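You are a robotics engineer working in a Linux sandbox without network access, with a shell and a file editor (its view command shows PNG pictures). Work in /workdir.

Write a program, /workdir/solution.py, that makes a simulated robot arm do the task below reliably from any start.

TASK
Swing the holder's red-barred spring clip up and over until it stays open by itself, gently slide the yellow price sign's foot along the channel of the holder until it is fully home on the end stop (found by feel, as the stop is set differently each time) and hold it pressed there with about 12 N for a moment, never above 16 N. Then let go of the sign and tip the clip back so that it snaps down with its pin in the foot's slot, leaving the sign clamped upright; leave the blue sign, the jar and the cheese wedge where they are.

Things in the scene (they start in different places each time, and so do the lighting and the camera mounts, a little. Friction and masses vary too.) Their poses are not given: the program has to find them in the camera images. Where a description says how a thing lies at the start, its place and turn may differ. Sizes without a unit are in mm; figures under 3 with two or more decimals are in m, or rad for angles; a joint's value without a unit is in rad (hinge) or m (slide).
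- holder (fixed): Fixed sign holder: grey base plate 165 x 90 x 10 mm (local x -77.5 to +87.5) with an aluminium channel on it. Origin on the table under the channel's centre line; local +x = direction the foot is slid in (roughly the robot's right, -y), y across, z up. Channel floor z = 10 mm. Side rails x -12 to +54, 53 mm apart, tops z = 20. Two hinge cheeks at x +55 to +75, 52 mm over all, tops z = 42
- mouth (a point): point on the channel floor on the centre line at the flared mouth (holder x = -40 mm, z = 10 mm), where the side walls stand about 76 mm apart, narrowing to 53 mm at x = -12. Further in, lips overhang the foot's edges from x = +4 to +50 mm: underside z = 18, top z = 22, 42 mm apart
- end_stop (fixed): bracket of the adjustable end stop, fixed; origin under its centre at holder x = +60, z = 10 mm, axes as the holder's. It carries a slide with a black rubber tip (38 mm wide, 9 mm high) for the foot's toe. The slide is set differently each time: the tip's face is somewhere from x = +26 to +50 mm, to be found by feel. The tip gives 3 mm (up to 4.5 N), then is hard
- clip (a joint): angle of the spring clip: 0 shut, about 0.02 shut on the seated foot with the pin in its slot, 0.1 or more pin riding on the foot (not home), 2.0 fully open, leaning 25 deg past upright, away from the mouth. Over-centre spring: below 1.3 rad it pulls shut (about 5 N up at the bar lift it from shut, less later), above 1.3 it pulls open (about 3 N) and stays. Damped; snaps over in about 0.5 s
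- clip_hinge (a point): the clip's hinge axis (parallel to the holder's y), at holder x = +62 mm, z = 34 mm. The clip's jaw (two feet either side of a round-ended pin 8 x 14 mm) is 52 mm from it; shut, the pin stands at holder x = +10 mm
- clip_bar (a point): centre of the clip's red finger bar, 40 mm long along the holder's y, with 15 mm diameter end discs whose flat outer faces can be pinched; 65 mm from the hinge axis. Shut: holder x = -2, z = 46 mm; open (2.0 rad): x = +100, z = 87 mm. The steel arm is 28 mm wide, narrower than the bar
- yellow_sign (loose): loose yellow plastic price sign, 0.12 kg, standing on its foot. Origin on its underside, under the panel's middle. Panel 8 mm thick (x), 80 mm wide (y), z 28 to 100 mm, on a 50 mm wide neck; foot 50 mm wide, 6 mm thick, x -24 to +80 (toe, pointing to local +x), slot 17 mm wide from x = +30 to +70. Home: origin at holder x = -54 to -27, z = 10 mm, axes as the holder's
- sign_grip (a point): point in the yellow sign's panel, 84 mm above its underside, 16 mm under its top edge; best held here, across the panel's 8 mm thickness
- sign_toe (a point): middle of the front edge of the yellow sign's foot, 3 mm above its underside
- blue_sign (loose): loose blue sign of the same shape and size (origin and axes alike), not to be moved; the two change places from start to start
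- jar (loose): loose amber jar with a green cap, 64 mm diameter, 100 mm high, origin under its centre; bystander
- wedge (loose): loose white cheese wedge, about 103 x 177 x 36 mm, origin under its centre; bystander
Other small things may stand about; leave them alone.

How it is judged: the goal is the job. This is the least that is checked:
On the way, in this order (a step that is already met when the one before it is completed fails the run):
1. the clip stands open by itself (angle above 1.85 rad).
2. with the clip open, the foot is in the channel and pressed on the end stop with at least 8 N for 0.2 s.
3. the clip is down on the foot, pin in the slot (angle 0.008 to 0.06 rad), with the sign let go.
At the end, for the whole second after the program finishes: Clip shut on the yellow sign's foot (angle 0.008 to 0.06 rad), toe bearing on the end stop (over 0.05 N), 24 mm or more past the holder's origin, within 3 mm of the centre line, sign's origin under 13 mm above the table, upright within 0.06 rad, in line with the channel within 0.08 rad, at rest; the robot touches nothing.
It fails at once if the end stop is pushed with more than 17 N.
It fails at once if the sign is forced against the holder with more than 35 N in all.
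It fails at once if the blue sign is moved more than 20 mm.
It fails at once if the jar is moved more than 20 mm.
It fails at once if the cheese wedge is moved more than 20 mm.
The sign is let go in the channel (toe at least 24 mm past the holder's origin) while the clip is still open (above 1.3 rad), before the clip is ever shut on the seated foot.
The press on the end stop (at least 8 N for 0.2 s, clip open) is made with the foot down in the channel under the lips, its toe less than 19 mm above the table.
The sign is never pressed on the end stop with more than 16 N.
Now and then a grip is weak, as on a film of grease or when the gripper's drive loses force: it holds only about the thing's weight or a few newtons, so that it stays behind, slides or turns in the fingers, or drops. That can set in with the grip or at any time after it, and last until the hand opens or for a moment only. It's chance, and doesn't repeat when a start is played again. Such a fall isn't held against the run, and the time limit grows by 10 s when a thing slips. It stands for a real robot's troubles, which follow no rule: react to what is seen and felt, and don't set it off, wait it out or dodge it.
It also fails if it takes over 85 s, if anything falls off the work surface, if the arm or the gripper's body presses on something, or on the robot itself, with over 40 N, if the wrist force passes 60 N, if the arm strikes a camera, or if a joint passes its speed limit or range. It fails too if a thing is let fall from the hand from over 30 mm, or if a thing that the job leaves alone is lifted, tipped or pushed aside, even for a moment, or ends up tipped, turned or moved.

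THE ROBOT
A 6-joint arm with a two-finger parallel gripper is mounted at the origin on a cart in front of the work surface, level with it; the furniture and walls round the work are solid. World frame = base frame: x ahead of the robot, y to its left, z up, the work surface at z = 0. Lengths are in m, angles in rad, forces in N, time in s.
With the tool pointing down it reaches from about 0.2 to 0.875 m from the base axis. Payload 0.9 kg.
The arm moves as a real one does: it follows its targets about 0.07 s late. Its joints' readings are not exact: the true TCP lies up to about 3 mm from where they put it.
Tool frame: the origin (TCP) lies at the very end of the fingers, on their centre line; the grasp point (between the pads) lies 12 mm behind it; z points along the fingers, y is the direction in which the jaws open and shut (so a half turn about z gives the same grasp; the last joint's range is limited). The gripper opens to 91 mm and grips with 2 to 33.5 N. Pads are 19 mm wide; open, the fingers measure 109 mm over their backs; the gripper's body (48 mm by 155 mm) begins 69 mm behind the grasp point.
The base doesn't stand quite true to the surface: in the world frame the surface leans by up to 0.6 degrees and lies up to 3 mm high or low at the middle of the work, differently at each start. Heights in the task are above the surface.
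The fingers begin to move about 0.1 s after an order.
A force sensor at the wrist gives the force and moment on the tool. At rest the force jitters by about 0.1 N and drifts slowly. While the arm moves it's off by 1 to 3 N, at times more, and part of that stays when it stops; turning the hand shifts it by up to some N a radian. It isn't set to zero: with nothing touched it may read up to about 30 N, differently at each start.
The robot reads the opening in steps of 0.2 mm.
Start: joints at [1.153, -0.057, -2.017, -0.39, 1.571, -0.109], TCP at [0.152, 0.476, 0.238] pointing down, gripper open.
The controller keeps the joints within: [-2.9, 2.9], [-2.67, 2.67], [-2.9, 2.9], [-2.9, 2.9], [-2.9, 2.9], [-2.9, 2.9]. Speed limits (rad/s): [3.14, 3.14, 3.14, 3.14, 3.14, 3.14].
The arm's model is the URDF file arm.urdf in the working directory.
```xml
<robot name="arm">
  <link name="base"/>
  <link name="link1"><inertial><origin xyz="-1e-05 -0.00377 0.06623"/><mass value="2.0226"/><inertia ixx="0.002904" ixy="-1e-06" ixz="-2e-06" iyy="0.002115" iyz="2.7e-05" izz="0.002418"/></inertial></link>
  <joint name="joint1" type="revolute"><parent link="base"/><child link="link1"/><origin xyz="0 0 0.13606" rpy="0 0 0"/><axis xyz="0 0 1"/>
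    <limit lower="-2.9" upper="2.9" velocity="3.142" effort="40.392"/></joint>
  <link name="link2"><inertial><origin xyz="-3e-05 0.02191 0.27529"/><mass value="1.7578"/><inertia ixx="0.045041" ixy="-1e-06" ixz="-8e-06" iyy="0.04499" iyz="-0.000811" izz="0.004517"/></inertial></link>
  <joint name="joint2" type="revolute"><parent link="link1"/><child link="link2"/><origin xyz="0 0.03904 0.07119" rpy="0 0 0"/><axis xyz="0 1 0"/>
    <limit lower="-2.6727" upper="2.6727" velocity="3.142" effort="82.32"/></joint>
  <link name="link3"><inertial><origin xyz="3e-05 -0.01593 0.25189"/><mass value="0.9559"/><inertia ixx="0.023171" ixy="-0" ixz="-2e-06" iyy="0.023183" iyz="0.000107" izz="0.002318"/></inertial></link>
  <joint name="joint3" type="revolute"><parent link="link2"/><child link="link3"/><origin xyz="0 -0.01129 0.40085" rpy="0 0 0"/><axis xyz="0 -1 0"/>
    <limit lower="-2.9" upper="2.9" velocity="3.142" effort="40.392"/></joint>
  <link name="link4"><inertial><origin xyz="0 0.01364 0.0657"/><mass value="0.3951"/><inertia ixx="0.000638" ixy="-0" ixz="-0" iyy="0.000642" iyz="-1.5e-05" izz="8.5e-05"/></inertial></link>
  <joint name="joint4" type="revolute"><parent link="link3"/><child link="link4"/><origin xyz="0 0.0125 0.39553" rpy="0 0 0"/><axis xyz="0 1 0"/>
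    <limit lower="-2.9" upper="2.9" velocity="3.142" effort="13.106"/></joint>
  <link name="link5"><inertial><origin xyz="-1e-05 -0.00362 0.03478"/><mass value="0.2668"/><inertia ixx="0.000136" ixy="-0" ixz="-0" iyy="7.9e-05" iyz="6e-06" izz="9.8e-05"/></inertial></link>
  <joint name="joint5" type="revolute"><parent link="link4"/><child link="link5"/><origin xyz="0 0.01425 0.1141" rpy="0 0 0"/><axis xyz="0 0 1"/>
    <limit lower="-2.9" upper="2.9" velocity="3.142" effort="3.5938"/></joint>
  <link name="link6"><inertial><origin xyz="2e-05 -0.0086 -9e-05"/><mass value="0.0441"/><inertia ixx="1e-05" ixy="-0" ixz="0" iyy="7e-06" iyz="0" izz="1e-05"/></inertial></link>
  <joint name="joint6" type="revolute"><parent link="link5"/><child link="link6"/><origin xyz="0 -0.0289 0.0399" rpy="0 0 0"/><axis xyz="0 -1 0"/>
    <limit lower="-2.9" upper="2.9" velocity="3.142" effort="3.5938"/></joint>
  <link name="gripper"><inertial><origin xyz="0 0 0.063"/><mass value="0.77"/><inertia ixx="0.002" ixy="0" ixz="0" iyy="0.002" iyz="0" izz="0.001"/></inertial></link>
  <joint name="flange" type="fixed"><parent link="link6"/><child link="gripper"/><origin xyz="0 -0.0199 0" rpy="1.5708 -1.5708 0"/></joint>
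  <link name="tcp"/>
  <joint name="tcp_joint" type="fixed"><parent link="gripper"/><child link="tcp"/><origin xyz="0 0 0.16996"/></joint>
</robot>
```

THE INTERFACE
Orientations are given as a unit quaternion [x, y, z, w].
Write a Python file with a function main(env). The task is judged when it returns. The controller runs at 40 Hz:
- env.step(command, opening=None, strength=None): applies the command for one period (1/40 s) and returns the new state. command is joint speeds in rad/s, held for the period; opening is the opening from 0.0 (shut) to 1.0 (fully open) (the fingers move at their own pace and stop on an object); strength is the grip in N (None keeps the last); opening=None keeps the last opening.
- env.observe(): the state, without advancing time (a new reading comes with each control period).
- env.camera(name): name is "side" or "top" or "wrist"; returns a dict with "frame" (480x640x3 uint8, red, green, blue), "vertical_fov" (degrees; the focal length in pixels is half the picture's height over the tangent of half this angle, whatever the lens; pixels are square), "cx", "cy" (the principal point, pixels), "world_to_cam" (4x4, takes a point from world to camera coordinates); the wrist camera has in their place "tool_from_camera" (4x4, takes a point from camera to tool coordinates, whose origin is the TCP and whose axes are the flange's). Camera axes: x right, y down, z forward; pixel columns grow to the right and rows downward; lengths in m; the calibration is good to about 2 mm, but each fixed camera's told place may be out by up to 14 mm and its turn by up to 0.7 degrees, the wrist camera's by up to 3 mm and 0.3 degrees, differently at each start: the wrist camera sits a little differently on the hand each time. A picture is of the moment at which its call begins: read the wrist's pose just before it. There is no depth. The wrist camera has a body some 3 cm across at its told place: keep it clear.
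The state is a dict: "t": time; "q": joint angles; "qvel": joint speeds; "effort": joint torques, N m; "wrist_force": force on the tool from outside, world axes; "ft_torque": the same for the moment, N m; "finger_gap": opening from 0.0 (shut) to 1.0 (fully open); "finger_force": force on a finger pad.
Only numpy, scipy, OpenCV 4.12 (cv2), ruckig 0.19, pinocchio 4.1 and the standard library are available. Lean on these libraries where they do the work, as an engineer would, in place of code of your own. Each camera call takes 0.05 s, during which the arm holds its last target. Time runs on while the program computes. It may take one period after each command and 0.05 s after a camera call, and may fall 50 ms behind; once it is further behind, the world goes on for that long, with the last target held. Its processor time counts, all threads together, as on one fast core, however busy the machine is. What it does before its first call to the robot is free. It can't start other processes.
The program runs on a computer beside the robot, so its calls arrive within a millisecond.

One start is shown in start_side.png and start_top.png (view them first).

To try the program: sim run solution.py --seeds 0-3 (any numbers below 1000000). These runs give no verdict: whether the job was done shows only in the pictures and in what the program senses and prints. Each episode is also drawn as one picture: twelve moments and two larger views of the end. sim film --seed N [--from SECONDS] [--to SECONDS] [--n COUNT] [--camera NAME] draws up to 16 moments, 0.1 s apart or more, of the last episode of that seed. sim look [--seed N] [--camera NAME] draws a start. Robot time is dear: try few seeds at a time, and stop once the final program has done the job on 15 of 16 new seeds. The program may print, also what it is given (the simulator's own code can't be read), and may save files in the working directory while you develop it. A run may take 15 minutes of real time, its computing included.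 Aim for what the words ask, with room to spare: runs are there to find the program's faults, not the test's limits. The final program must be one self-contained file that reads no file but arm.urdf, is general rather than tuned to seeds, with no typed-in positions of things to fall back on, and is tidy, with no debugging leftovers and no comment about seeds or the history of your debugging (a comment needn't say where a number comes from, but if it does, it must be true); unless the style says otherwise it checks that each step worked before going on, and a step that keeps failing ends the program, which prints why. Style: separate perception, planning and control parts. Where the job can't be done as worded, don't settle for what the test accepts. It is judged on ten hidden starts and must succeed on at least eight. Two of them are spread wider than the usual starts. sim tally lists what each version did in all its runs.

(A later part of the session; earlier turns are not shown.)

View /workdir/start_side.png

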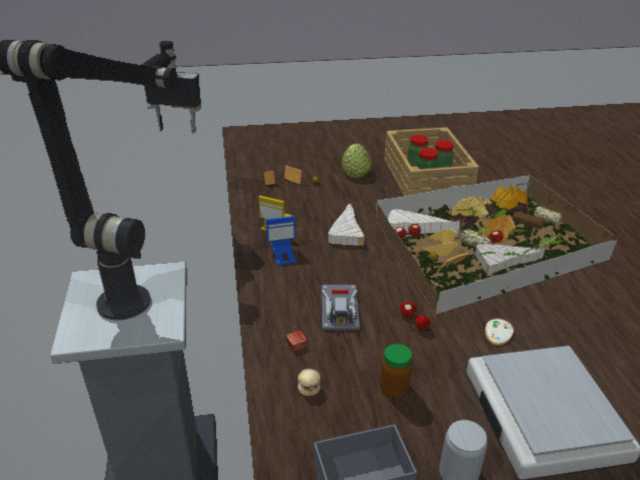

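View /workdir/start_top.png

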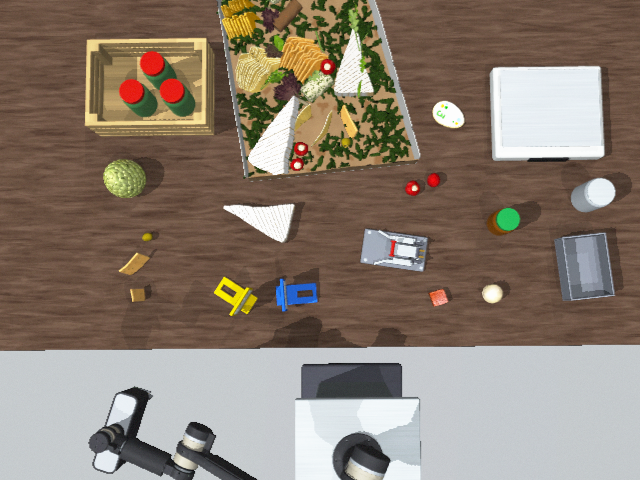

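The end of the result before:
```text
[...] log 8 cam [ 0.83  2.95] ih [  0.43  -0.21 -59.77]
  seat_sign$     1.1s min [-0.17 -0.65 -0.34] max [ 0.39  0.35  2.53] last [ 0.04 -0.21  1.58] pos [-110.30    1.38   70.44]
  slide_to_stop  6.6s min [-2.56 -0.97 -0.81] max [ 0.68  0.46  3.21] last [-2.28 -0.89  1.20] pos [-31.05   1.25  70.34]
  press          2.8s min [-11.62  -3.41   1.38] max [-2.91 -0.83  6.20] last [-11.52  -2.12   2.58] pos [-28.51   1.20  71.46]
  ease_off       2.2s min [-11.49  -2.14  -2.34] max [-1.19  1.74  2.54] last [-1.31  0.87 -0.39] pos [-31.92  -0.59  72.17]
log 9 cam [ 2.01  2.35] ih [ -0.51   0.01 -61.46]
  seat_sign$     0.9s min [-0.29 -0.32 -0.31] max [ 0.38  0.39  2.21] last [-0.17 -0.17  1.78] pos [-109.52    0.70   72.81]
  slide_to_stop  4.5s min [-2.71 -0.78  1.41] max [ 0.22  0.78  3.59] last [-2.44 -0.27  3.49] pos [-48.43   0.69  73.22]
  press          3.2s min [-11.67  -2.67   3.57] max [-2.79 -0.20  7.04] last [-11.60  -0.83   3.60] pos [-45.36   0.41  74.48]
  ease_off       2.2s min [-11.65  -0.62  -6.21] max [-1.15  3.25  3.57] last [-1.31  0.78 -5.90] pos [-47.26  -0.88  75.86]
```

```bash
cd /workdir; python3 - <<'E'
def sub(s,a,b):
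    assert s.count(a)==1,(a,s.count(a)); return s.replace(a,b)
s=open('p3.py').read()
a=s.index("    def glide("); b=s.index("    def slide_to_stop(")
s=s[:a]+'''    def glide(self, speed, ceiling=np.inf):
        """One period along the channel, giving way to its walls and bearing lightly on its floor.

        The hand sinks towards the ceiling if it is above it. The wrist bends under the pushing
        force, so the hand's pitch is held by feedback.
        """
        arm = self.arm
        _, side, up = self.holder[:3, :3].T @ arm.force()
        rise = min(yielding(up - 1.0, 1.2), 2.5 * (ceiling - arm.target[2]))
        pitch = arm.target_at(arm.state["q"])[4]
        arm.servo(self.holder[:3, :3] @ [speed, yielding(side, 1.2), rise], 5.0 * (TOE_DOWN - pitch))

    def push(self, speed):
        self.glide(speed)
        if self.grip_feels_loose():
            raise Slipped("the grip is giving way")

'''+s[b:]
s=sub(s,"self.glide(0.02)","self.push(0.02)"); s=sub(s,"self.glide(0.008)","self.push(0.008)"); s=sub(s,"self.glide(np.clip(0.0025","self.push(np.clip(0.0025")
s=sub(s,"        self.press()\n","        sliding_height = self.arm.target[2]\n        self.press()\n        self.ease_off(REST_FORCE, sliding_height)\n")
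s=sub(s,"def ease_off(self, force):","def ease_off(self, force, ceiling=np.inf):"); s=sub(s,"0.002, 0.008))","0.002, 0.008), ceiling)")
s=sub(s,"        self.ease_off(REST_FORCE)\n","")
s=sub(s,"arm.ease_fingers(0.011, 0.004)","arm.ease_fingers(PANEL_THICKNESS + 2 * STOP_TRAVEL + 0.001, 0.004)")
s=sub(s,"if abs(shift) > 0.0025:","if abs(shift) > STOP_TRAVEL:")
open('p3.py','w').write(s)
E
sh mk.sh; sim run dev.py --seeds 25; python3 sm.py 10; python3 lg.py 10 31 36.5 6; cat solution.py | sed -n '1,330p'
```

```bash
cd /workdir; sed -n '330,1000p' solution.py
```

```text
seed 25: ran (45.66 s, 0.63 s of it while the program computed)
  peaks (forces smoothed over 0.04 s; joint_speed as a share of its limit): {'wrist_N': 13.86, 'joint_speed': 0.7}
  printed:
    done: pressed with 11.5 N, toe at 30 mm, clip at 0.03 rad
    find_ 0.86/0.014 | measu 0.73/0.004 | measu 0.69/0.007 | measu 0.66/0.019 | stand 0.68/0.019 | stand 0.52/0.004
    program end 44.3
    log 10
seed 25 drawn, picture: /workdir/pics/film_13_25.png
1 run
log 10 cam [ 1.99  2.35] ih [  0.60   0.30 -60.98]
  seat_sign$     1.0s min [-0.44 -0.44 -0.56] max [ 0.31  0.08  2.02] last [-0.15 -0.21  1.64] pos [-109.92    0.81   72.55]
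  slide_to_stop  4.5s min [-3.30 -1.12  1.61] max [-0.06  0.60  3.74] last [-3.01 -0.79  3.68] pos [-48.31   0.63  73.05]
  press          3.0s min [-12.35  -2.85   3.52] max [-3.64 -0.56  7.13] last [-12.23  -1.18   3.57] pos [-45.36   0.36  74.33]
  ease_off       2.3s min [-12.77  -2.05   1.82] max [-1.86  2.21  4.82] last [-1.99  1.55  2.00] pos [-48.18  -1.09  73.11]
31.00 [-45.73   0.68  73.98] pitch   9.4 F [ 0.04  0.00  0.08] M [-0.02  0.00 -0.02] gap 7.9 ff 33.5 e5 -2.55 glide
31.15 [-45.65   0.61  74.05] pitch   9.2 F [-0.17 -0.01 -0.49] M [ 0.02  0.05  0.03] gap 7.9 ff 33.5 e5 -2.63 glide
31.30 [-45.57   0.54  74.12] pitch   9.0 F [-0.31  0.09 -0.74] M [ 0.08  0.12  0.02] gap 7.9 ff 33.5 e5 -2.71 glide
31.45 [-45.54   0.49  74.16] pitch   8.9 F [-0.41  0.24 -0.97] M [ 0.12  0.16  0.02] gap 7.9 ff 33.6 e5 -2.77 glide
31.60 [-45.47   0.44  74.24] pitch   8.8 F [-0.52  0.43 -1.23] M [ 0.14  0.18  0.03] gap 7.9 ff 33.6 e5 -2.83 glide
31.75 [-45.46   0.40  74.25] pitch   8.7 F [-0.54  0.60 -1.53] M [ 0.18  0.24  0.02] gap 7.9 ff 33.6 e5 -2.88 glide
31.90 [-45.40   0.39  74.30] pitch   8.6 F [-0.64  0.52 -1.85] M [ 0.21  0.26  0.02] gap 7.9 ff 33.6 e5 -2.93 glide
32.05 [-45.38   0.37  74.34] pitch   8.6 F [-0.69  0.59 -2.04] M [ 0.23  0.29  0.01] gap 7.9 ff 33.6 e5 -2.97 glide
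32.20 [-45.34   0.40  74.36] pitch   8.4 F [-0.81  0.47 -2.16] M [ 0.17  0.33  0.01] gap 7.9 ff 33.6 e5 -3.00 glide
32.35 [-45.37   0.68  74.30] pitch   7.5 F [-1.13  0.11 -1.78] M [-0.05  0.42  0.03] gap 7.9 ff 33.6 e5 -3.01 glide
32.50 [-45.64   0.76  73.99] pitch   5.9 F [-0.90 -0.19 -0.79] M [-0.11  0.27  0.02] gap 7.9 ff 33.6 e5 -2.80 glide
32.65 [-45.84   0.75  73.80] pitch   5.1 F [ 0.09 -0.10 -0.79] M [-0.07  0.04  0.03] gap 7.9 ff 33.5 e5 -2.56 glide
32.80 [-45.98   0.66  73.65] pitch   4.7 F [ 1.13  0.65 -0.92] M [-0.01 -0.17  0.03] gap 7.9 ff 33.5 e5 -2.27 glide
32.95 [-46.13   0.58  73.55] pitch   4.6 F [ 1.96  0.80 -1.27] M [ 0.11 -0.36  0.06] gap 7.9 ff 33.5 e5 -1.94 glide
33.10 [-46.27   0.47  73.41] pitch   4.5 F [ 3.07  1.17 -1.79] M [ 0.15 -0.58  0.09] gap 7.9 ff 33.5 e5 -1.63 glide
33.25 [-46.40   0.39  73.30] pitch   4.9 F [ 4.09  1.39 -2.33] M [ 0.22 -0.84  0.10] gap 7.9 ff 33.5 e5 -1.40 glide
33.40 [-46.54   0.36  73.22] pitch   5.2 F [ 5.18  1.62 -2.45] M [ 0.26 -1.10  0.11] gap 7.7 ff 33.4 e5 -1.17 glide
33.55 [-46.63   0.28  73.13] pitch   5.3 F [ 6.35  1.97 -2.77] M [ 0.32 -1.35  0.15] gap 7.7 ff 33.4 e5 -0.96 glide
33.70 [-46.77   0.19  73.05] pitch   5.6 F [ 6.96  2.43 -2.33] M [ 0.45 -1.54  0.17] gap 7.7 ff 33.4 e5 -0.84 glide
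33.85 [-46.98  -0.15  73.09] pitch   5.9 F [ 8.18  3.49 -3.11] M [ 0.76 -1.74  0.25] gap 7.7 ff 33.5 e5 -0.74 glide
34.00 [-47.45  -0.54  73.19] pitch   7.0 F [ 8.41  4.00 -3.54] M [ 0.83 -1.83  0.28] gap 7.7 ff 33.5 e5 -0.68 glide
34.15 [-47.81  -0.88  73.15] pitch   7.4 F [ 8.92  3.66 -3.69] M [ 0.78 -1.94  0.26] gap 7.7 ff 33.5 e5 -0.56 glide
34.30 [-48.10  -1.06  73.09] pitch   7.6 F [ 9.42  3.42 -3.57] M [ 0.72 -2.05  0.25] gap 7.7 ff 33.5 e5 -0.43 glide
34.50 [-48.36  -1.12  73.09] pitch   7.9 F [ 9.86  2.82 -3.68] M [ 0.64 -2.15  0.22] gap 7.7 ff 33.5 e5 -0.30 let_go
34.65 [-48.74  -1.40  72.77] pitch   8.8 F [ 9.95  2.75 -4.18] M [ 0.53 -2.11  0.13] gap 8.1 ff 0.8 e5 -0.30 let_go
34.80 [-48.72  -1.52  72.67] pitch   8.9 F [10.26  2.43 -4.64] M [ 0.48 -2.20  0.15] gap 8.8 ff 0.6 e5 -0.22 let_go
34.95 [-48.72  -1.57  72.62] pitch   8.8 F [10.65  2.23 -4.89] M [ 0.46 -2.26  0.14] gap 9.3 ff 0.5 e5 -0.13 let_go
35.10 [-48.80  -1.61  72.57] pitch   8.9 F [10.96  2.12 -5.00] M [ 0.45 -2.31  0.12] gap 9.8 ff 0.3 e5 -0.07 let_go
35.25 [-48.89  -1.54  72.60] pitch   9.1 F [11.16  2.20 -4.96] M [ 0.43 -2.34  0.14] gap 10.5 ff 0.2 e5 -0.03 let_go
35.40 [-48.86  -1.55  72.60] pitch   9.0 F [11.47  2.11 -4.66] M [ 0.40 -2.37  0.13] gap 11.1 ff 0.0 e5 0.04 let_go
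35.55 [-48.64  -1.61  72.62] pitch   9.5 F [11.43  2.14 -4.70] M [ 0.41 -2.38  0.15] gap 11.6 ff 0.1 e5 0.03 let_go
35.70 [-48.33  -1.67  72.62] pitch   9.6 F [11.61  1.91 -4.55] M [ 0.40 -2.39  0.14] gap 12.3 ff 0.0 e5 0.04 let_go
35.85 [-48.03  -1.82  72.63] pitch   8.3 F [11.32  1.93 -4.94] M [ 0.40 -2.40  0.15] gap 12.8 ff 0.0 e5 0.06 let_go
36.00 [-47.73  -1.98  72.63] pitch   4.9 F [11.61  2.00 -4.79] M [ 0.37 -2.39  0.12] gap 13.5 ff 0.0 e5 0.06 let_go
36.15 [-47.84  -1.96  72.60] pitch   4.9 F [11.43  1.85 -4.83] M [ 0.38 -2.41  0.14] gap 14.1 ff 0.0 e5 0.05 let_go
36.30 [-47.87  -1.96  72.61] pitch   4.9 F [11.60  1.92 -4.90] M [ 0.37 -2.40  0.13] gap 14.6 ff 0.0 e5 0.06 let_go
36.45 [-47.88  -1.94  72.63] pitch   4.9 F [11.61  1.85 -4.84] M [ 0.38 -2.40  0.13] gap 24.2 ff 0.0 e5 0.05 let_go
"""Clamp the yellow price sign in the spring-clip holder.

Parts: geometry of the things, perception, planning, control, and the job itself.
Units are m, rad, N and s.
"""
import itertools
from collections import deque

import cv2
import numpy as np
import pinocchio as pin
import ruckig
from scipy import interpolate, ndimage, optimize, sparse
from scipy.sparse.csgraph import dijkstra


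class Failed(Exception):
    """A step did not work."""


class Slipped(Failed):
    """The thing held has moved in the fingers."""


class GaveUp(Exception):
    """A step keeps failing, or cannot be tried again."""


# ----------------------------------------------------------------------------
# Geometry
# ----------------------------------------------------------------------------

def boxes_mm(*rows):
    """Boxes given as (x0, x1, y0, y1, z0, z1) in mm, as an array [box, axis, low/high]."""
    return np.array(rows, float).reshape(-1, 3, 2) / 1000


PLATE = boxes_mm((-77.5, 87.5, -45, 45, 0, 10))
HOLDER_TALL_PARTS = boxes_mm((25, 110, -45, 45, 0, 100))
SIGN = boxes_mm((-24, 30, -25, 25, 0, 6), (30, 70, -25, -8.5, 0, 6), (30, 70, 8.5, 25, 0, 6),
                (70, 80, -25, 25, 0, 6), (-4, 4, -25, 25, 6, 28), (-4, 4, -40, 40, 28, 100))
SIGN_FOOTPRINT = boxes_mm((-24, 80, -25, 25, 0, 0), (-4, 4, -40, 40, 0, 0))
TOE = 0.080                    # sign x of the toe
PANEL_THICKNESS = 0.008
FLOOR = 0.010                  # holder z of the channel floor
STOP_RANGE = (0.026, 0.050)    # holder x between which the stop's tip may stand
STOP_TRAVEL = 0.003
HINGE = np.array([0.062, 0.0, 0.034])
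BAR_FROM_HINGE = np.array([-0.064, 0.0, 0.012])
BAR_LENGTH = 0.040
CLIP_OPEN, CLIP_DEAD_CENTRE = 2.0, 1.3
FULL_OPENING = 0.091
PAD_CENTRE = 0.012             # grasp point, behind the TCP


def pose(x=0.0, y=0.0, z=0.0, yaw=0.0, pitch=0.0, roll=0.0):
    return pin.SE3(pin.rpy.rpyToMatrix(roll, pitch, yaw), np.array([x, y, z], float)).homogeneous


def apply(transform, points):
    return np.asarray(points) @ transform[:3, :3].T + transform[:3, 3]


def yaw_of(transform):
    return np.arctan2(transform[1, 0], transform[0, 0])


def wrap(angle):
    return (angle + np.pi) % (2 * np.pi) - np.pi


def corners(box):
    return np.array(list(itertools.product(*box)))


def bar_centre(angle):
    """Centre of the clip's bar in the holder's frame."""
    return HINGE + apply(pose(pitch=angle), BAR_FROM_HINGE)


# ----------------------------------------------------------------------------
# Perception
# ----------------------------------------------------------------------------

class View:
    """One picture, with its camera's intrinsics and pose, and its colour masks."""

    def __init__(self, shot, world_from_camera):
        self.rgb = shot["frame"]
        self.focal = self.rgb.shape[0] / 2 / np.tan(np.radians(shot["vertical_fov"]) / 2)
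        self.centre = np.array([shot["cx"], shot["cy"]])
        self.pose = world_from_camera
        self.hsv = cv2.cvtColor(self.rgb, cv2.COLOR_RGB2HSV)

    def pixels(self, camera_points):
        return self.focal * camera_points[..., :2] / camera_points[..., 2:] + self.centre

    def project(self, world_points):
        return self.pixels(apply(np.linalg.inv(self.pose), world_points))

    def rays(self, pixels):
        xy = (np.asarray(pixels, float) - self.centre) / self.focal
        return np.concatenate([xy, np.ones_like(xy[..., :1])], -1)

    def on_plane(self, pixel, z):
        ray, eye = self.pose[:3, :3] @ self.rays(pixel), self.pose[:3, 3]
        return eye + ray * (z - eye[2]) / ray[2]

    def scale_at(self, point):
        """Pixels per metre."""
        return self.focal / np.linalg.norm(point - self.pose[:3, 3])

    def silhouette(self, boxes, world_from_thing):
        mask = np.zeros(self.rgb.shape[:2], np.uint8)
        for box in boxes:
            points = self.project(apply(world_from_thing, corners(box)))
            hull = cv2.convexHull(np.round(points * 16).astype(np.int32))
            cv2.fillConvexPoly(mask, hull, 1, shift=4)
        return mask

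    def yellow(self):
        return cv2.inRange(self.hsv, (22, 105, 60), (35, 255, 255)) // 255

    def blue(self):
        return cv2.inRange(self.hsv, (95, 100, 30), (125, 255, 255)) // 255

    def red(self):
        return (cv2.inRange(self.hsv, (0, 135, 70), (6, 255, 255))
                | cv2.inRange(self.hsv, (172, 135, 70), (180, 255, 255))) // 255

    def chroma(self):
        """Red less blue and green less both, as shares of brightness: shadows hardly alter them."""
        r, g, b = cv2.split(self.rgb.astype(np.float32) + 1)
        return (r - b) / (r + b), (2 * g - r - b) / (2 * g + r + b)

    def table_colour(self):
        """Median chroma and brightness of the wooden surface."""
        wood = cv2.inRange(self.hsv, (2, 35, 30), (18, 150, 220))[::4, ::4] > 0
        if wood.mean() < 0.05:
            raise Failed("the work surface is not in sight")
        return [np.median(a[::4, ::4][wood]) for a in (*self.chroma(), self.hsv[..., 2])]

    def grey(self):
        return (np.abs(self.chroma()[0] + 0.04) < 0.04 + 0.5 * self.table_colour()[0]).astype(np.uint8)

    def not_table(self):
        warmth, green = (cv2.GaussianBlur(a, (3, 3), 0) for a in self.chroma())
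        table_warmth, table_green, table_value = self.table_colour()
        odd = ((warmth < 0.35 * table_warmth) | (warmth > table_warmth + 0.14)
               | (np.abs(green - table_green) > 0.06) | (self.hsv[..., 2] > 1.6 * table_value))
        return odd.astype(np.uint8)


def sample(image, pixels):
    pixels = pixels.astype(np.float32)
    return cv2.remap(image, pixels[..., 0], pixels[..., 1], cv2.INTER_LINEAR,
                     borderMode=cv2.BORDER_REPLICATE)


def blobs(view, mask, height, areas):
    """Centre (world) and pixels of each patch whose area, seen at that height, is in the range."""
    count, labels, stats, centres = cv2.connectedComponentsWithStats(mask)
    for label in range(1, count):
        point = view.on_plane(centres[label], height)
        if areas[0] < stats[label, cv2.CC_STAT_AREA] / view.scale_at(point) ** 2 < areas[1]:
            yield point, labels == label


def outline(view, boxes, camera_from_thing, spacing=3.0):
    """Points of the model on its silhouette, with their outward normals in the picture."""
    points, along = [], []
    for box in boxes:
        for a, b in itertools.combinations(corners(box), 2):
            if np.count_nonzero(a - b) == 1:
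                ends = view.pixels(apply(camera_from_thing, [a, b]))
                count = int(np.clip(np.linalg.norm(ends[1] - ends[0]) / spacing, 1, 100))
                points.append(a + np.outer((np.arange(count) + 0.5) / count, b - a))
                along.append(np.tile((b - a) * 1e-3, (count, 1)))
    points, along = np.vstack(points), np.vstack(along)
    pixels = view.pixels(apply(camera_from_thing, points))
    tangents = view.pixels(apply(camera_from_thing, points + along)) - pixels
    normals = tangents[:, ::-1] * [1, -1] / (np.linalg.norm(tangents, axis=1, keepdims=True) + 1e-12)
    thing_from_camera = np.linalg.inv(camera_from_thing)

    def covered(at):
        rays = view.rays(at) @ thing_from_camera[:3, :3].T
        hits = (boxes - thing_from_camera[:3, 3, None])[None] / (rays[:, None, :, None] + 1e-12)
        return (hits.min(3).max(2) < hits.max(3).min(2)).any(1)

    ahead, behind = covered(pixels + 0.2 * normals), covered(pixels - 0.2 * normals)
    normals[ahead] *= -1
    in_picture = ((pixels > 4) & (pixels < np.array(view.rgb.shape[1::-1]) - 5)).all(1)
    keep = (ahead != behind) & in_picture
    return points[keep], pixels[keep], normals[keep]


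def nearest_edges(view, mask, pixels, normals, reach):
    """Distance along each normal to where the mask ends, sharpened on the colour gradient."""
    steps = np.arange(-reach, reach + 0.25, 0.5)
    inside = sample(mask.astype(np.float32), pixels[:, None] + steps[:, None] * normals[:, None]) > 0.5
    ends = inside[:, :-1] & ~inside[:, 1:]
    middles = steps[:-1] + 0.25
    rough = middles[np.where(ends, np.abs(middles), np.inf).argmin(1)]
    near = rough[:, None] + np.arange(-2.5, 2.75, 0.5)
    colours = sample(view.rgb.astype(np.float32), pixels[:, None] + near[..., None] * normals[:, None])
    weights = (np.diff(colours, axis=1) ** 2).sum(2) + 1e-6
    return ((near[:, :-1] + 0.25) * weights).sum(1) / weights.sum(1), ends.any(1)


def fit_outline(views, masks, boxes, place, guess, spread, reaches):
    """Fit a model's silhouette to the masks' edges.

    place(parameters) gives the model's pose in each view's camera frame; guess and spread are
    the prior. One more unknown takes up the blooming of bright edges, in pixels.
    Returns the parameters and the share of the outline that lies on an edge.
    """
    guess, spread = np.array(guess, float), np.array(spread, float)
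    scaled, share = np.zeros(len(guess) + 1), 0.0
    for reach in reaches:
        matches, total = [], 0
        for view, mask, placed in zip(views, masks, place(guess + scaled[:-1] * spread)):
            points, pixels, normals = outline(view, boxes, placed)
            if len(points) < 20:
                return guess, 0.0
            distance, found = nearest_edges(view, mask, pixels, normals, reach)
            edges = pixels + distance[:, None] * normals
            matches.append((points[found], edges[found], normals[found]))
            total += len(points)

        def misfit(trial):
            gaps = [((view.pixels(apply(placed, points)) - edges) * normals).sum(1) + trial[-1]
                    for view, placed, (points, edges, normals)
                    in zip(views, place(guess + trial[:-1] * spread), matches)]
            return np.concatenate(gaps + [trial])

        result = optimize.least_squares(misfit, scaled, loss="cauchy", f_scale=reach / 4, max_nfev=15)
        scaled = result.x
        share = np.count_nonzero(np.abs(result.fun[:-len(scaled)]) < 1.2) / total
    return guess + scaled[:-1] * spread, share


def find_holder(view):
    """The holder with its clip shut: a grey plate round a small red bar."""
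    grey = view.grey().astype(np.float32)
    xs, ys = np.meshgrid(np.arange(-0.0925, 0.103, 0.005), np.arange(-0.06, 0.061, 0.005))
    grid = np.stack([xs, ys, np.full_like(xs, FLOOR)], -1)
    on_plate = (xs > PLATE[0, 0, 0]) & (xs < PLATE[0, 0, 1]) & (np.abs(ys) < PLATE[0, 1, 1])
    bar = bar_centre(0.0)
    best, best_score = None, 0.5
    for point, _ in blobs(view, view.red(), bar[2], (1e-4, 1e-3)):
        # The holder's x axis points roughly to the robot's right.
        for yaw in -np.pi / 2 + np.radians(np.arange(-75, 76, 5)):
            trial = pose(*point[:2], 0, yaw) @ pose(-bar[0])
            seen = sample(grey, view.project(apply(trial, grid)))
            score = seen[on_plate].mean() - seen[~on_plate].mean()
            if score > best_score:
                best, best_score = trial, score
    if best is None:
        raise Failed("the holder is not in sight")
    return refit_holder(view, best)


def refit_holder(view, guess):
    """The holder's place and turn, from its plate's outline near the guess and at its height."""
    camera_from_guess = np.linalg.inv(view.pose) @ guess
    found, share = fit_outline([view], [view.grey()], PLATE, lambda p: [camera_from_guess @ pose(*p[:2], 0, p[2])],
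                               np.zeros(3), [0.03, 0.03, 0.3], (8, 4, 2))
    if share < 0.3:
        raise Failed("the holder's plate does not fit the picture")
    return guess @ pose(*found[:2], 0, found[2])


def find_sign(view, surface=0.0):
    """The standing yellow sign: the yellow patch whose edges fit the sign's outline best."""
    yellow = view.yellow()
    joined = cv2.morphologyEx(yellow, cv2.MORPH_CLOSE, np.ones((9, 9), np.uint8))
    best, best_share = None, 0.55
    for point, patch in blobs(view, joined, surface + 0.02, (0.002, 0.02)):
        rough = best_overlap(view, yellow & patch, pose(*point[:2], surface))
        sign, share = fit_sign(view, rough, (max(4, round(0.01 * view.scale_at(point))), 4, 2),
                               [0.02, 0.02, 0.002, 0.2, 0.005, 0.005])
        if share > best_share:
            best, best_share = pose(*sign[:3, 3], yaw_of(sign)), share
    if best is None:
        raise Failed("no standing yellow sign is in sight")
    return best


def best_overlap(view, patch, middle):
    """Of all turns of the sign about this spot, the one whose silhouette covers the patch best."""
    seen_at = view.on_plane(centroid(patch), middle[2, 3] + 0.02)
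    trials = []
    for yaw in np.radians(np.arange(0, 360, 10)):
        trial = middle @ pose(yaw=yaw) @ pose(-0.02)
        drawn = view.silhouette(SIGN, trial)
        if drawn.any():
            trial[:3, 3] += seen_at - view.on_plane(centroid(drawn), seen_at[2])
            drawn = view.silhouette(SIGN, trial)
        trials.append((cv2.countNonZero(drawn & patch) / cv2.countNonZero(drawn | patch), trial))
    return max(trials, key=lambda scored: scored[0])[1]


def centroid(mask):
    moments = cv2.moments(mask, True)
    return np.array([moments["m10"], moments["m01"]]) / moments["m00"]


def survey_holder(views, hands, guess):
    """Holder pose and the wrist camera's sideways offset, from views at different hand turns."""
    def place(p):
        shift = pose(p[4], p[5])
        return [np.linalg.inv(hand @ shift @ np.linalg.inv(hand) @ view.pose) @ pose(*p[:4])
                for view, hand in zip(views, hands)]

    found, share = fit_outline(views, [view.grey() for view in views], PLATE, place,
                               [*guess[:3, 3], yaw_of(guess), 0, 0],
                               [0.02, 0.02, 0.005, 0.1, 0.004, 0.004], (16, 8, 3, 2))
    if share < 0.5:
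        raise Failed("the holder's plate does not fit the wrist views")
    return pose(*found[:4]), pose(found[4], found[5])


def clip_angle(view, holder):
    """The clip's angle, from where the red bar is seen on its arc."""
    angles = np.arange(-0.1, CLIP_OPEN + 0.15, 0.005)
    arc = view.project(apply(holder, [bar_centre(angle) for angle in angles]))
    _, _, stats, centres = cv2.connectedComponentsWithStats(view.red())
    centres = centres[1:][stats[1:, cv2.CC_STAT_AREA] > 150]
    gaps = np.linalg.norm(centres[:, None] - arc, axis=2)
    if gaps.size == 0 or gaps.min() > 12:
```

```text
    if gaps.size == 0 or gaps.min() > 12:
        raise Failed("the clip's bar is not in sight")
    return angles[gaps.min(0).argmin()]


def fit_sign(view, guess, reaches, spread):
    """Pose of the sign near the guess, and the share of its outline that fits.

    The spread says how far x, y, z, yaw, pitch and roll may differ from the guess.
    """
    camera_from_guess = np.linalg.inv(view.pose) @ guess
    found, share = fit_outline([view], [view.yellow()], SIGN, lambda p: [camera_from_guess @ pose(*p)],
                               np.zeros(6), spread, reaches)
    return guess @ pose(*found), share


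class HeldSign:
    """The sign's outline in the wrist picture, which stays put as long as the grip holds."""

    def __init__(self, view, sign):
        _, self.pixels, self.normals = outline(view, SIGN, np.linalg.inv(view.pose) @ sign)
        distance, found = nearest_edges(view, view.yellow(), self.pixels, self.normals, 3)
        self.pixels = (self.pixels + distance[:, None] * self.normals)[found]
        self.normals = self.normals[found]

    def has_moved(self, view):
        distance, found = nearest_edges(view, view.yellow(), self.pixels, self.normals, 4)
        return np.mean(found & (np.abs(distance) < 1.5)) < 0.7


class ObstacleMap:
    """Distance to the nearest thing, or to the surface's edge, seen from the top camera.

    The top camera is poorly placed in the world, so its picture is pinned to the holder and
    the sign as the wrist camera found them. Neither of those two counts as an obstacle, but
    for the holder's tall parts.
    """
    CELL = 0.0025
    LOW, HIGH = np.array([0.1, -0.7]), np.array([0.9, 0.8])

    def __init__(self, top, top_holder, top_sign, holder, sign):
        own = top.silhouette(SIGN, top_sign) | top.silhouette(PLATE, top_holder)
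        taken = top.not_table() & (1 - cv2.dilate(own, np.ones((7, 7), np.uint8))) | top.blue()
        taken = ndimage.binary_opening(taken, np.ones((2, 2))).astype(np.uint8)
        taken |= top.silhouette(HOLDER_TALL_PARTS * [[1], [1], [0]], top_holder)

        a, b, seen_a, seen_b = (complex(*p[:2, 3]) for p in (holder, sign, top_holder, top_sign))
        xs, ys = np.meshgrid(*(np.arange(lo, hi, self.CELL) for lo, hi in zip(self.LOW, self.HIGH)),
                             indexing="ij")
        cells = xs + 1j * ys
        along = np.clip(((cells - a) / (b - a)).real, 0, 1)
        cells += (1 - along) * (seen_a - a) + along * (seen_b - b)
        blocked = np.zeros(xs.shape, np.uint8)
        for height in (0.0, 0.03):
            blocked |= sample(taken, top.project(np.dstack([cells.real, cells.imag, xs * 0 + height])))
        blocked[[0, -1]] = blocked[:, [0, -1]] = 1
        self.distance = cv2.distanceTransform(1 - blocked, cv2.DIST_L2, 5) * self.CELL

    def at(self, points):
        cells = np.rint((points - self.LOW) / self.CELL).astype(int)
        return self.distance.take(np.ravel_multi_index(np.moveaxis(cells, -1, 0), self.distance.shape, "clip"))


# ----------------------------------------------------------------------------
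# Planning
# ----------------------------------------------------------------------------
# The hand's frame is at the TCP with z up and x along the jaws' travel; the camera is on its
# +y side. A hand target is (x, y, z, yaw, pitch, roll). A place of the sign is (x, y, yaw).

HAND_IN_TOOL = np.array([[0, 1, 0, 0], [1, 0, 0, 0], [0, 0, -1, 0], [0, 0, 0, 1]], float)
SHOULDER_OFFSET = 0.0545       # sideways offset of the wrist from the base axis, as in the URDF
WRIST_LIMIT = 2.78
GRIP_HEIGHT = 0.060            # sign z of the TCP: the pads then span the advised grip point
LOW_CARRY = 0.012              # foot above the surface, so that a slipping sign lands on its foot
HOLDER_CARRY = 0.029           # clears the rails and lips
HIGH_CARRY = 0.125             # clears the other sign
CARRY_MARGIN = 0.012


def wrist_angle(x, y, yaw):
    """Angle of the last joint with the hand pointing down."""
    return np.arctan2(y, x) - np.arcsin(SHOULDER_OFFSET / np.hypot(x, y)) - yaw - np.pi / 2


def hand_target(frame):
    """Target for the hand at this frame, its yaw on the turn the last joint can reach."""
    x, y, z = frame[:3, 3]
    wrist = wrist_angle(x, y, yaw_of(frame))
    return np.array([x, y, z, yaw_of(frame) + wrist - wrap(wrist), 0.0, 0.0])


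def at_height(target, z):
    return np.r_[target[:2], z, target[3:]]


def route_targets(route, turn):
    """Hand targets that take the held sign along a route."""
    return np.column_stack([route + [0, 0, GRIP_HEIGHT, turn], np.zeros((len(route), 2))])


def grip_turn(sign):
    """0 if the sign can be gripped the way round it must be put in, else half a turn."""
    wrist = wrap(wrist_angle(*sign[:2, 3], yaw_of(sign)))
    return 0.0 if abs(wrist) < WRIST_LIMIT else np.pi


def pinch_target(holder, angle, above=0.0):
    """Hand target with the pads on the bar's end discs, the camera away from the mouth."""
    x, y, z = bar_centre(angle)
    return hand_target(holder @ pose(x, y, z - PAD_CENTRE + above, -np.pi / 2))


class CarryPlanner:
    """Routes for the hanging sign: just above the surface and round things wherever possible."""
    STEP = np.array([0.0125, 0.0125, np.radians(15)])
    TURN_RADIUS = 0.07

    def __init__(self, obstacles, holder):
        self.obstacles, self.holder = obstacles, holder
        rim = []
        for box in SIGN_FOOTPRINT:
            a, b, d, c = corners(box[:2])
            for start, end in ((a, b), (b, c), (c, d), (d, a)):
                rim.extend(np.linspace(start, end, int(np.linalg.norm(end - start) / 0.012) + 1, False))
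        self.rim = np.array(rim) @ [1, 1j]

    def rim_at(self, places):
        points = (places[..., 0] + 1j * places[..., 1])[..., None] + np.exp(1j * places[..., 2:]) * self.rim
        return np.stack([points.real, points.imag], -1)

    def clearance(self, places):
        return self.obstacles.at(self.rim_at(places)).min(-1)

    def plate_distance(self, places):
        local = (self.rim_at(places) - self.holder[:2, 3]) @ self.holder[:2, :2]
        return np.linalg.norm(local - np.clip(local, *PLATE[0, :2].T), axis=-1).min(-1)

    def gate(self):
        """Where to lower the foot into the mouth: as far out as the neighbours allow."""
        places = np.array([hand_target(self.holder @ pose(toe - TOE))[[0, 1, 3]]
                           for toe in np.arange(-0.030, -0.002, 0.003)])
        room = np.minimum(self.clearance(places), 0.015)
        return places[room.argmax() if room.max() > 0.005 else -1]

    def route(self, sign, turn):
        """Rows of (x, y, z, yaw) for the sign's origin.

        They lead to above the gate, or, for a sign gripped with a turn, to above the nearest
        free spot where it can be gripped the right way round.
        """
        start = hand_target(sign @ pose(yaw=turn))[[0, 1, 3]] - [0, 0, turn]
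        goal = start if turn else self.gate()
        slack = np.array([0.22, 0.12, 1.0])
        first = np.floor((np.minimum(start, goal) - slack - start) / self.STEP).astype(int)
        last = np.ceil((np.maximum(start, goal) + slack - start) / self.STEP).astype(int)
        nodes = start + np.moveaxis(np.indices(last - first + 1), 0, -1) * self.STEP + first * self.STEP
        room = np.array([self.clearance(row) for row in nodes])
        wrist = wrist_angle(nodes[..., 0], nodes[..., 1], nodes[..., 2])
        offsets = np.linalg.norm((nodes - goal) * [1, 1, self.TURN_RADIUS], axis=-1)
        if turn:
            goals = (np.abs(wrap(wrist)) < WRIST_LIMIT - 0.2) & (room > 0.015) & (offsets < 0.15)
            goals &= np.array([self.plate_distance(row) for row in nodes]) > 0.03
            if not goals.any():
                raise Failed("there is no room to turn the sign round")
        else:
            goals = offsets == offsets.min()

        margin = min(CARRY_MARGIN, 0.8 * room[tuple(-first)], 0.8 * room[goals].max())
        free = (room >= max(margin, 0.002)) & (np.abs(wrist - turn) < WRIST_LIMIT + 0.02)
        places = self.search(nodes, free, 1 + (0.025 / (room + 1e-3)) ** 2, tuple(-first), goals)
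        if places is not None:
            places = self.smooth(places if turn else np.vstack([places, goal]))
        if places is None or self.clearance(places).min() < 0.8 * margin:
            end = nodes[goals][offsets[goals].argmin()] if turn else goal
            places, lift = np.linspace(start, end, 40), HIGH_CARRY
        else:
            lift = np.interp(self.plate_distance(places), [0.015, 0.06], [HOLDER_CARRY, LOW_CARRY])
            lift = ndimage.gaussian_filter1d(ndimage.maximum_filter1d(lift, 5), 2, mode="nearest")
        surface = np.linspace(sign[2, 3], sign[2, 3] if turn else self.holder[2, 3], len(places))
        return np.column_stack([places[:, :2], surface + lift, places[:, 2]])

    def search(self, nodes, free, cost, start, goals):
        """Cheapest chain of free lattice nodes from the start to any goal, or None."""
        index = np.arange(free.size, dtype=np.int32).reshape(free.shape)
        tails, heads, weights = [], [], []
        for move in ((1, 0, 0), (0, 1, 0), (1, 1, 0), (1, -1, 0), (0, 0, 1),
                     (1, 0, 1), (1, 0, -1), (0, 1, 1), (0, 1, -1)):
            tail = tuple(slice(max(-m, 0), n - max(m, 0)) for m, n in zip(move, free.shape))
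            head = tuple(slice(max(m, 0), n - max(-m, 0)) for m, n in zip(move, free.shape))
            both = free[tail] & free[head]
            length = np.linalg.norm(move * self.STEP * [1, 1, self.TURN_RADIUS])
            tails.append(index[tail][both])
            heads.append(index[head][both])
            weights.append(length * (cost[tail] + cost[head])[both] / 2)
        graph = sparse.csr_matrix((np.concatenate(weights), (np.concatenate(tails), np.concatenate(heads))),
                                  shape=(free.size, free.size))
        totals, previous = dijkstra(graph, directed=False, indices=index[start], return_predecessors=True,
                                    limit=2.5)
        chain = [index[goals][totals[index[goals]].argmin()]]
        if np.isinf(totals[chain[0]]):
            return None
        while previous[chain[-1]] >= 0:
            chain.append(previous[chain[-1]])
        return nodes.reshape(-1, 3)[chain[::-1]]

    @staticmethod
    def smooth(places):
        knots = np.linspace(0, len(places) - 1, 2 * len(places))
        dense = np.column_stack([np.interp(knots, np.arange(len(places)), column) for column in places.T])
        padded = np.pad(dense, ((12, 12), (0, 0)), "reflect", reflect_type="odd")
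        return ndimage.gaussian_filter1d(padded, 2.2, axis=0)[12:-12]


# ----------------------------------------------------------------------------
# Control
# ----------------------------------------------------------------------------

PERIOD = 1 / 40
JOINT_SPEED = 2.2
JOINT_LIMITS = np.array([2.9, 2.67, 2.9, 2.9, 2.9, 2.9])


def yielding(force, dead_band, gain=0.0006, top_speed=0.005):
    """Speed at which to give way to a force."""
    return np.clip(gain * (force - np.clip(force, -dead_band, dead_band)), -top_speed, top_speed)


class Arm:
    """Cartesian motion of the hand, the gripper, and the robot's sensors."""

    def __init__(self, env):
        self.model = pin.buildModelFromUrdf("arm.urdf")
        self.data = self.model.createData()
        self.tcp = self.model.getFrameId("tcp")
        self.env = env
        self.camera_shift = np.eye(4)
        self.state = env.step(np.zeros(6))
        self.joints = np.array(self.state["q"])
        self.forces = deque(maxlen=8)
        self.wait(0.1)
        self.synchronise()
        self.tare()

    def synchronise(self):
        """Take the joints' readings as their targets. Friction makes this exact only once the
        arm has moved and settled."""
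        self.joints = np.array(self.env.observe()["q"])
        self.target = self.target_at(self.joints)

    def target_at(self, joints):
        hand = self.forward(joints)
        roll, pitch, _ = pin.rpy.matrixToRpy(hand[:3, :3])
        return hand_target(hand) + [0, 0, 0, 0, pitch, roll]

    def forward(self, joints):
        pin.framesForwardKinematics(self.model, self.data, np.asarray(joints, float))
        return self.data.oMf[self.tcp].homogeneous @ HAND_IN_TOOL

    def inverse(self, target, joints):
        goal = pose(*target)
        for _ in range(30):
            now = self.forward(joints)
            error = np.r_[goal[:3, 3] - now[:3, 3], pin.log3(goal[:3, :3] @ now[:3, :3].T)]
            if np.abs(error).max() < 1e-6 and (np.abs(joints) < JOINT_LIMITS - 0.02).all():
                return joints
            jacobian = pin.computeFrameJacobian(self.model, self.data, joints, self.tcp, pin.LOCAL_WORLD_ALIGNED)
            joints = joints + np.linalg.solve(jacobian, error)
        raise Failed(f"the hand cannot reach {np.round(target, 3)}")

    def hand(self):
        return self.forward(self.env.observe()["q"])

    def gap(self):
        return self.state["finger_gap"] * FULL_OPENING

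    def tare(self):
        self.zero = np.mean(self.forces, 0)

    def force(self, readings=2):
        """Force on the hand since the last tare, world axes, averaged over the last readings."""
        return np.mean(list(self.forces)[-readings:], 0) - self.zero

    def top_view(self):
        shot = self.env.camera("top")
        return View(shot, np.linalg.inv(shot["world_to_cam"]))

    def wrist_view(self):
        hand = self.hand()
        shot = self.env.camera("wrist")
        return View(shot, hand @ self.camera_shift @ HAND_IN_TOOL @ shot["tool_from_camera"])

    def step(self, joints, **gripper):
        self.state = self.env.step((joints - self.joints) / PERIOD, **gripper)
        self.joints = joints
        self.forces.append(np.array(self.state["wrist_force"]))

    def wait(self, seconds):
        for _ in range(round(seconds / PERIOD)):
            self.step(self.joints)

    def aim(self, target):
        """One period towards a target close to the last."""
        self.step(self.inverse(target, self.joints))
        self.target = target

    def servo(self, velocity, pitch_rate=0.0):
        """One period at this world velocity of the hand."""
        self.aim(self.target + np.r_[velocity, 0, pitch_rate, 0] * PERIOD)

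    def recoil(self):
        """Draw the target back to where the arm is, so that it stops pushing."""
        there = np.array(self.state["q"])
        count = 2 + int(np.abs(there - self.joints).max() / JOINT_SPEED / PERIOD)
        for joints in np.linspace(self.joints, there, count)[1:]:
            self.step(joints)
        self.target = self.target_at(there)

    def follow(self, targets, speed, limit=12.0, alarm=None):
        """Run through closely spaced targets. Brakes and returns False if alarm() goes off."""
        targets = np.vstack([self.target, targets])
        joints = [self.joints]
        for target in targets[1:]:
            joints.append(self.inverse(target, joints[-1]))
< truncated lines 324-330 >
...)
        wish.target_position = [marks[-1]]
        wish.max_velocity, wish.max_acceleration, wish.max_jerk = [1.0], [3.5], [25.0]
        start_force, undisturbed, result = self.force(), True, ruckig.Result.Working
        while result == ruckig.Result.Working:
            result = timer.update(wish, now)
            now.pass_to_input(wish)
            point = path(np.clip(now.new_position[0], 0, marks[-1]))
            self.target = point[6:]
            self.step(point[:6])
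            if np.linalg.norm(self.force() - start_force) > limit:
                self.recoil()
                raise Failed("the hand met something on its way")
            if undisturbed and alarm and alarm():
                undisturbed = False
                wish.control_interface = ruckig.ControlInterface.Velocity
                wish.max_acceleration, wish.max_jerk = [8.0], [80.0]
        return undisturbed

    def move(self, target, speed=0.35, **options):
        """Straight move of the hand."""
        count = 2 + int(np.abs((target - self.target) / [0.01, 0.01, 0.01, 0.05, 0.05, 0.05]).max())
        return self.follow(np.linspace(self.target, target, count)[1:], speed, **options)

    def move_to_height(self, z, speed=0.25, **options):
        return self.move(at_height(self.target, z), speed, **options)

    def touch_down(self, lowest, speed, force):
        """Lower the hand until it is held up with this force, and leave it resting there lightly.
        False if it gets down to the lowest height instead."""
        while self.force()[2] < force:
            if self.target[2] <= lowest:
                return False
            self.servo([0, 0, -speed])
        self.aim(at_height(self.target, min(self.hand()[2, 3], self.target[2] + 0.003)))
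        return True

    def set_gap(self, gap, strength=None):
        self.step(self.joints, opening=gap / FULL_OPENING, strength=strength)

    def open_to(self, gap):
        self.set_gap(gap)
        for _ in range(40):
            if self.gap() > gap - 0.002:
                return
            self.wait(PERIOD)
        raise Failed("the fingers do not open")

    def ease_fingers(self, gap, speed):
        """Move the fingers slowly to this gap."""
        for value in np.linspace(self.gap(), gap, 2 + int(abs(gap - self.gap()) / speed / PERIOD)):
            self.set_gap(value)

    def grip(self, width, strength):
        """Close gently on a thing of this width, centring on it by feel. True if it is between the pads."""
        self.ease_fingers(width + 0.002, 0.045)
        self.tare()
        self.set_gap(width - 0.002, strength)
        jaws = pose(*self.target)[:3, 0]
        for _ in range(18):
            self.servo(jaws * yielding(jaws @ self.force(), 1.0))
        self.set_gap(0.0)
        return abs(self.gap() - width) < 0.0015


# ----------------------------------------------------------------------------
# The job
# ----------------------------------------------------------------------------

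TRAVEL_HEIGHT = 0.145          # TCP above the surface, clear of the signs and the jar
SIGN_GAP, BAR_GAP = 0.030, 0.054
SIGN_STRENGTH, BAR_STRENGTH = 33.5, 18.0
TOE_DOWN = 0.008               # pitch that keeps the toe under the lips although the surface leans
PRESS_FORCE = 12.0
REST_FORCE = 1.3               # left on the stop at letting go, so that the toe stays against it
CLIP_RELEASE = 0.95            # well inside the range where the spring pulls the clip shut
CLIP_RIDING = 0.085            # a reading above this means that the pin missed the slot
SWING_RATE = 0.7               # mean, rad/s
TRIES = 4


def retry(what, action, recover=None):
    for attempt in range(1, TRIES + 1):
        try:
            if recover and attempt > 1:
                recover()
            return action()
        except Failed as trouble:
            print(f"{what}, try {attempt}: {trouble}")
    raise GaveUp(f"{what} failed {TRIES} times")


class Job:
    """The steps of the job, each with its check."""

    def __init__(self, arm):
        self.arm = arm
        self.top = arm.top_view()
        self.top_holder = find_holder(self.top)
        self.top_sign = find_sign(self.top)
        self.holder = self.top_holder
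        self.sign = self.top_sign          # where the sign last stood
        self.clip = 0.0                    # the clip's angle at rest
        self.shut_reading = 0.0            # what the camera makes of the empty, shut clip
        self.planner = None
        self.in_hand = np.eye(4)           # the sign in the hand's frame
        self.held = None
        self.last_look = 0.0
        self.pressed = 0.0

    def run(self):
        self.survey()
        retry("opening the clip", self.open_clip)
        retry("fetching the sign", self.fetch_sign)
        retry("pressing the sign home", self.seat_sign, self.regrip_in_channel)
        retry("shutting the clip", self.shut_clip)
        self.inspect()

    # Looking

    def travel(self, target):
        """Up, if need be, and across to a target at travel height."""
        if self.arm.target[2] < target[2] - 0.01:
            self.arm.move_to_height(target[2])
        self.arm.move(target, 0.45)

    def still_view(self):
        self.arm.wait(0.25)
        return self.arm.wrist_view()

    def side_view(self):
        """The holder seen at a slant, which shows the height of the clip's bar."""
        self.arm.set_gap(FULL_OPENING)
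        self.travel(hand_target(self.holder @ pose(0, 0.035, TRAVEL_HEIGHT)))
        return self.still_view()

    def survey(self):
        """Locate the holder, and the camera on the hand, from two views a quarter turn apart."""
        arm = self.arm
        side, side_hand = self.side_view(), arm.hand()
        rough = find_holder(side)
        arm.move(pinch_target(rough, 0.0, 0.075))
        self.holder, arm.camera_shift = survey_holder([side, self.still_view()], [side_hand, arm.hand()], rough)
        self.shut_reading = clip_angle(side, refit_holder(side, self.holder))
        arm.set_gap(BAR_GAP)
        arm.wait(0.15)
        arm.synchronise()

    # The clip

    def swing_clip(self, end):
        """Pinch the bar, take it along its arc, let go, and see where the clip comes to rest."""
        arm = self.arm
        pinch = pinch_target(self.holder, self.clip)
        arm.set_gap(BAR_GAP)
        try:
            arm.move(at_height(pinch, arm.target[2]))
            arm.move(pinch, 0.15)
            if not arm.grip(BAR_LENGTH, BAR_STRENGTH):
                raise Failed("the bar is not between the pads")
            self.lead_bar(end, arm.target - pinch)
        except Failed as trouble:
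            print(f"swinging the clip: {trouble}")
        arm.open_to(BAR_GAP)
        arm.move_to_height(self.holder[2, 3] + TRAVEL_HEIGHT)
        angle = clip_angle(self.still_view(), self.holder)
        self.clip = CLIP_OPEN if angle > CLIP_DEAD_CENTRE else 0.0
        return angle

    def lead_bar(self, end, offset):
        """Follow the bar's arc, giving way to forces along the hinge and along the clip's arm."""
        arm = self.arm
        for phase in np.linspace(0, np.pi, round(abs(end - self.clip) / SWING_RATE / PERIOD)):
            angle = self.clip + (end - self.clip) * (1 - np.cos(phase)) / 2
            outward = self.holder[:3, :3] @ (bar_centre(angle) - HINGE) / np.linalg.norm(BAR_FROM_HINGE)
            for axis, dead_band in ((self.holder[:3, 1], 1.0), (outward, 3.0)):
                offset[:3] += axis * yielding(axis @ arm.force(), dead_band) * PERIOD
            arm.aim(pinch_target(self.holder, angle) + offset)
            if abs(arm.gap() - BAR_LENGTH) > 0.004:
                raise Slipped("the bar slipped from the pads")
            if np.linalg.norm(arm.force()) > 30.0:
                raise Failed("the clip will not swing")

    def open_clip(self):
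        angle = self.swing_clip(CLIP_OPEN - 0.12)
        if angle < CLIP_OPEN - 0.15:
            raise Failed(f"the clip stands at {angle:.2f} rad")

    def shut_clip(self):
        angle = self.swing_clip(CLIP_RELEASE)
        if angle > 0.5:
            raise Failed(f"the clip stands at {angle:.2f} rad")

    # Fetching the sign

    def fetch_sign(self):
        """Bring the sign from the table to just above the floor of the channel's mouth."""
        for _ in range(2):
            self.look_at_sign()
            if self.planner is None:
                obstacles = ObstacleMap(self.top, self.top_holder, self.top_sign, self.holder, self.sign)
                self.planner = CarryPlanner(obstacles, self.holder)
            turn = grip_turn(self.sign)
            route = self.planner.route(self.sign, turn)
            grasp = hand_target(self.sign @ pose(z=GRIP_HEIGHT, yaw=turn))
            self.arm.move(at_height(grasp, self.arm.target[2] - 0.02))
            self.arm.move(grasp, 0.12, limit=6.0)
            try:
                self.grip_sign(self.sign)
                self.carry(route, turn)
                if not turn:
                    return self.line_up()
            except Failed:
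                self.return_to_free_spot(route, turn)
                self.put_down(turn)
                raise
            self.put_down(turn)
        raise Failed("the sign still faces the wrong way for the wrist")

    def look_at_sign(self):
        self.arm.set_gap(SIGN_GAP)
        self.travel(hand_target(self.sign @ pose(z=TRAVEL_HEIGHT - 0.005, yaw=grip_turn(self.sign))))
        self.sign = find_sign(self.still_view(), self.holder[2, 3])

    def grip_sign(self, sign):
        """Close on the panel, and note how the sign sits in the hand."""
        if not self.arm.grip(PANEL_THICKNESS, SIGN_STRENGTH):
            raise Failed("the panel is not between the pads")
        local = np.linalg.inv(self.arm.hand()) @ sign
        self.in_hand = pose(0, *local[1:3, 3], np.pi * round(yaw_of(local) / np.pi))
        view = self.arm.wrist_view()
        self.held = HeldSign(view, self.measure_sign(view))

    def measure_sign(self, view):
        hand = self.arm.hand()
        sign, share = fit_sign(view, hand @ self.in_hand, (10, 4, 2), [0.002, 0.005, 0.002, 0.02, 0.005, 0.02])
        if share < 0.35:
            raise Slipped("the sign is not where it should be in the hand")
        self.in_hand = np.linalg.inv(hand) @ sign
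        return sign

    def grip_feels_loose(self):
        return (abs(self.arm.gap() - PANEL_THICKNESS) > 0.0015
                or self.arm.state["finger_force"] < 0.3 * SIGN_STRENGTH)

    def sign_slipping(self):
        """Feels the grip at every call, and looks at the sign a few times a second."""
        if self.grip_feels_loose():
            return True
        if self.arm.state["t"] - self.last_look < 0.3:
            return False
        self.last_look = self.arm.state["t"]
        return self.held.has_moved(self.arm.wrist_view())

    def carry(self, route, turn):
        targets = route_targets(route, turn)
        if not (self.arm.move(targets[0], 0.1, alarm=self.sign_slipping)
                and self.arm.follow(targets[1:], 0.16, alarm=self.sign_slipping)):
            raise Slipped("the grip on the sign does not hold")

    def line_up(self):
        """Lower the foot into the mouth, in line with the channel."""
        arm = self.arm
        arm.move_to_height(min(arm.target[2], self.holder[2, 3] + HOLDER_CARRY + GRIP_HEIGHT), 0.1, limit=5.0)
        view = self.still_view()
        if self.held.has_moved(view):
            raise Slipped("the sign moved in the fingers")
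        along = (np.linalg.inv(self.holder) @ self.measure_sign(view))[0, 3]
        goal = self.channel_target(along, 0.006)
        arm.move(at_height(goal, arm.target[2]), 0.05, limit=5.0)
        arm.move(goal, 0.05, limit=5.0)
        arm.wait(0.2)
        arm.tare()

    def channel_target(self, along, above):
        """Hand target that puts the held sign on the channel's centre line."""
        level = pose(*self.in_hand[:3, 3], yaw_of(self.in_hand))
        target = hand_target(self.holder @ pose(along, 0, FLOOR + above) @ np.linalg.inv(level))
        return target + [0, 0, 0, 0, TOE_DOWN, 0]

    def return_to_free_spot(self, route, turn):
        """If the sign is over the holder or another thing, go back along the route to open table."""
        arm = self.arm
        targets, places = route_targets(route, turn), route[:, [0, 1, 3]]
        here = np.linalg.norm((targets - arm.target) * [1, 1, 0, 0.1, 0, 0], axis=1).argmin()
        off_plate = self.planner.plate_distance(places) > 0.005
        free = np.flatnonzero((off_plate & (self.planner.clearance(places) > 0.002))[:here + 1])
        spot = free.max(initial=0)
        if spot == here or arm.gap() < PANEL_THICKNESS / 2:
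            return
        if not off_plate[here] and arm.target[2] < self.holder[2, 3] + 2 * HOLDER_CARRY + GRIP_HEIGHT:
            self.rest_sign(self.holder[2, 3] + FLOOR)
            arm.ease_fingers(0.02, 0.03)
            arm.grip(PANEL_THICKNESS, SIGN_STRENGTH)
            arm.move_to_height(max(arm.target[2] + HOLDER_CARRY, targets[here, 2]), 0.1)
        way_back = targets[spot:here + 1][::-1]
        way_back[:, 2] = arm.target[2]
        arm.move(way_back[0], 0.1)
        arm.follow(way_back[1:], 0.12)

    def rest_sign(self, surface):
        """Lower the hand until the sign, however it now sits in the fingers, bears on something."""
        self.arm.wait(0.2)
        self.arm.tare()
        self.arm.touch_down(surface + GRIP_HEIGHT - 0.003, 0.025, 2.5)

    def put_down(self, turn):
        arm = self.arm
        if arm.gap() > PANEL_THICKNESS / 2:
            self.rest_sign(self.sign[2, 3] - 0.004)
        arm.ease_fingers(0.014, 0.02)
        arm.open_to(SIGN_GAP)
        self.sign = pose(*arm.target[:2], self.sign[2, 3], arm.target[3] - turn)

    # Seating the sign

    def seat_sign(self):
        if not self.arm.touch_down(self.channel_target(0.0, -0.007)[2], 0.007, 1.5):
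            raise Slipped("the foot does not bear on the channel floor")
        self.slide_to_stop()
        sliding_height = self.arm.target[2]
        self.press()
        self.ease_off(REST_FORCE, sliding_height)
        self.let_go()

    def toe(self):
        """Holder x of the held sign's toe."""
        return apply(np.linalg.inv(self.holder) @ self.arm.hand() @ self.in_hand, [TOE, 0, 0.003])[0]

    def resistance(self, readings=2):
        """Force against the sliding."""
        return -self.holder[:3, 0] @ self.arm.force(readings)

    def glide(self, speed, ceiling=np.inf):
        """One period along the channel, giving way to its walls and bearing lightly on its floor.

        The hand sinks towards the ceiling if it is above it. The wrist bends under the pushing
        force, so the hand's pitch is held by feedback.
        """
        arm = self.arm
        _, side, up = self.holder[:3, :3].T @ arm.force()
        rise = min(yielding(up - 1.0, 1.2), 2.5 * (ceiling - arm.target[2]))
```

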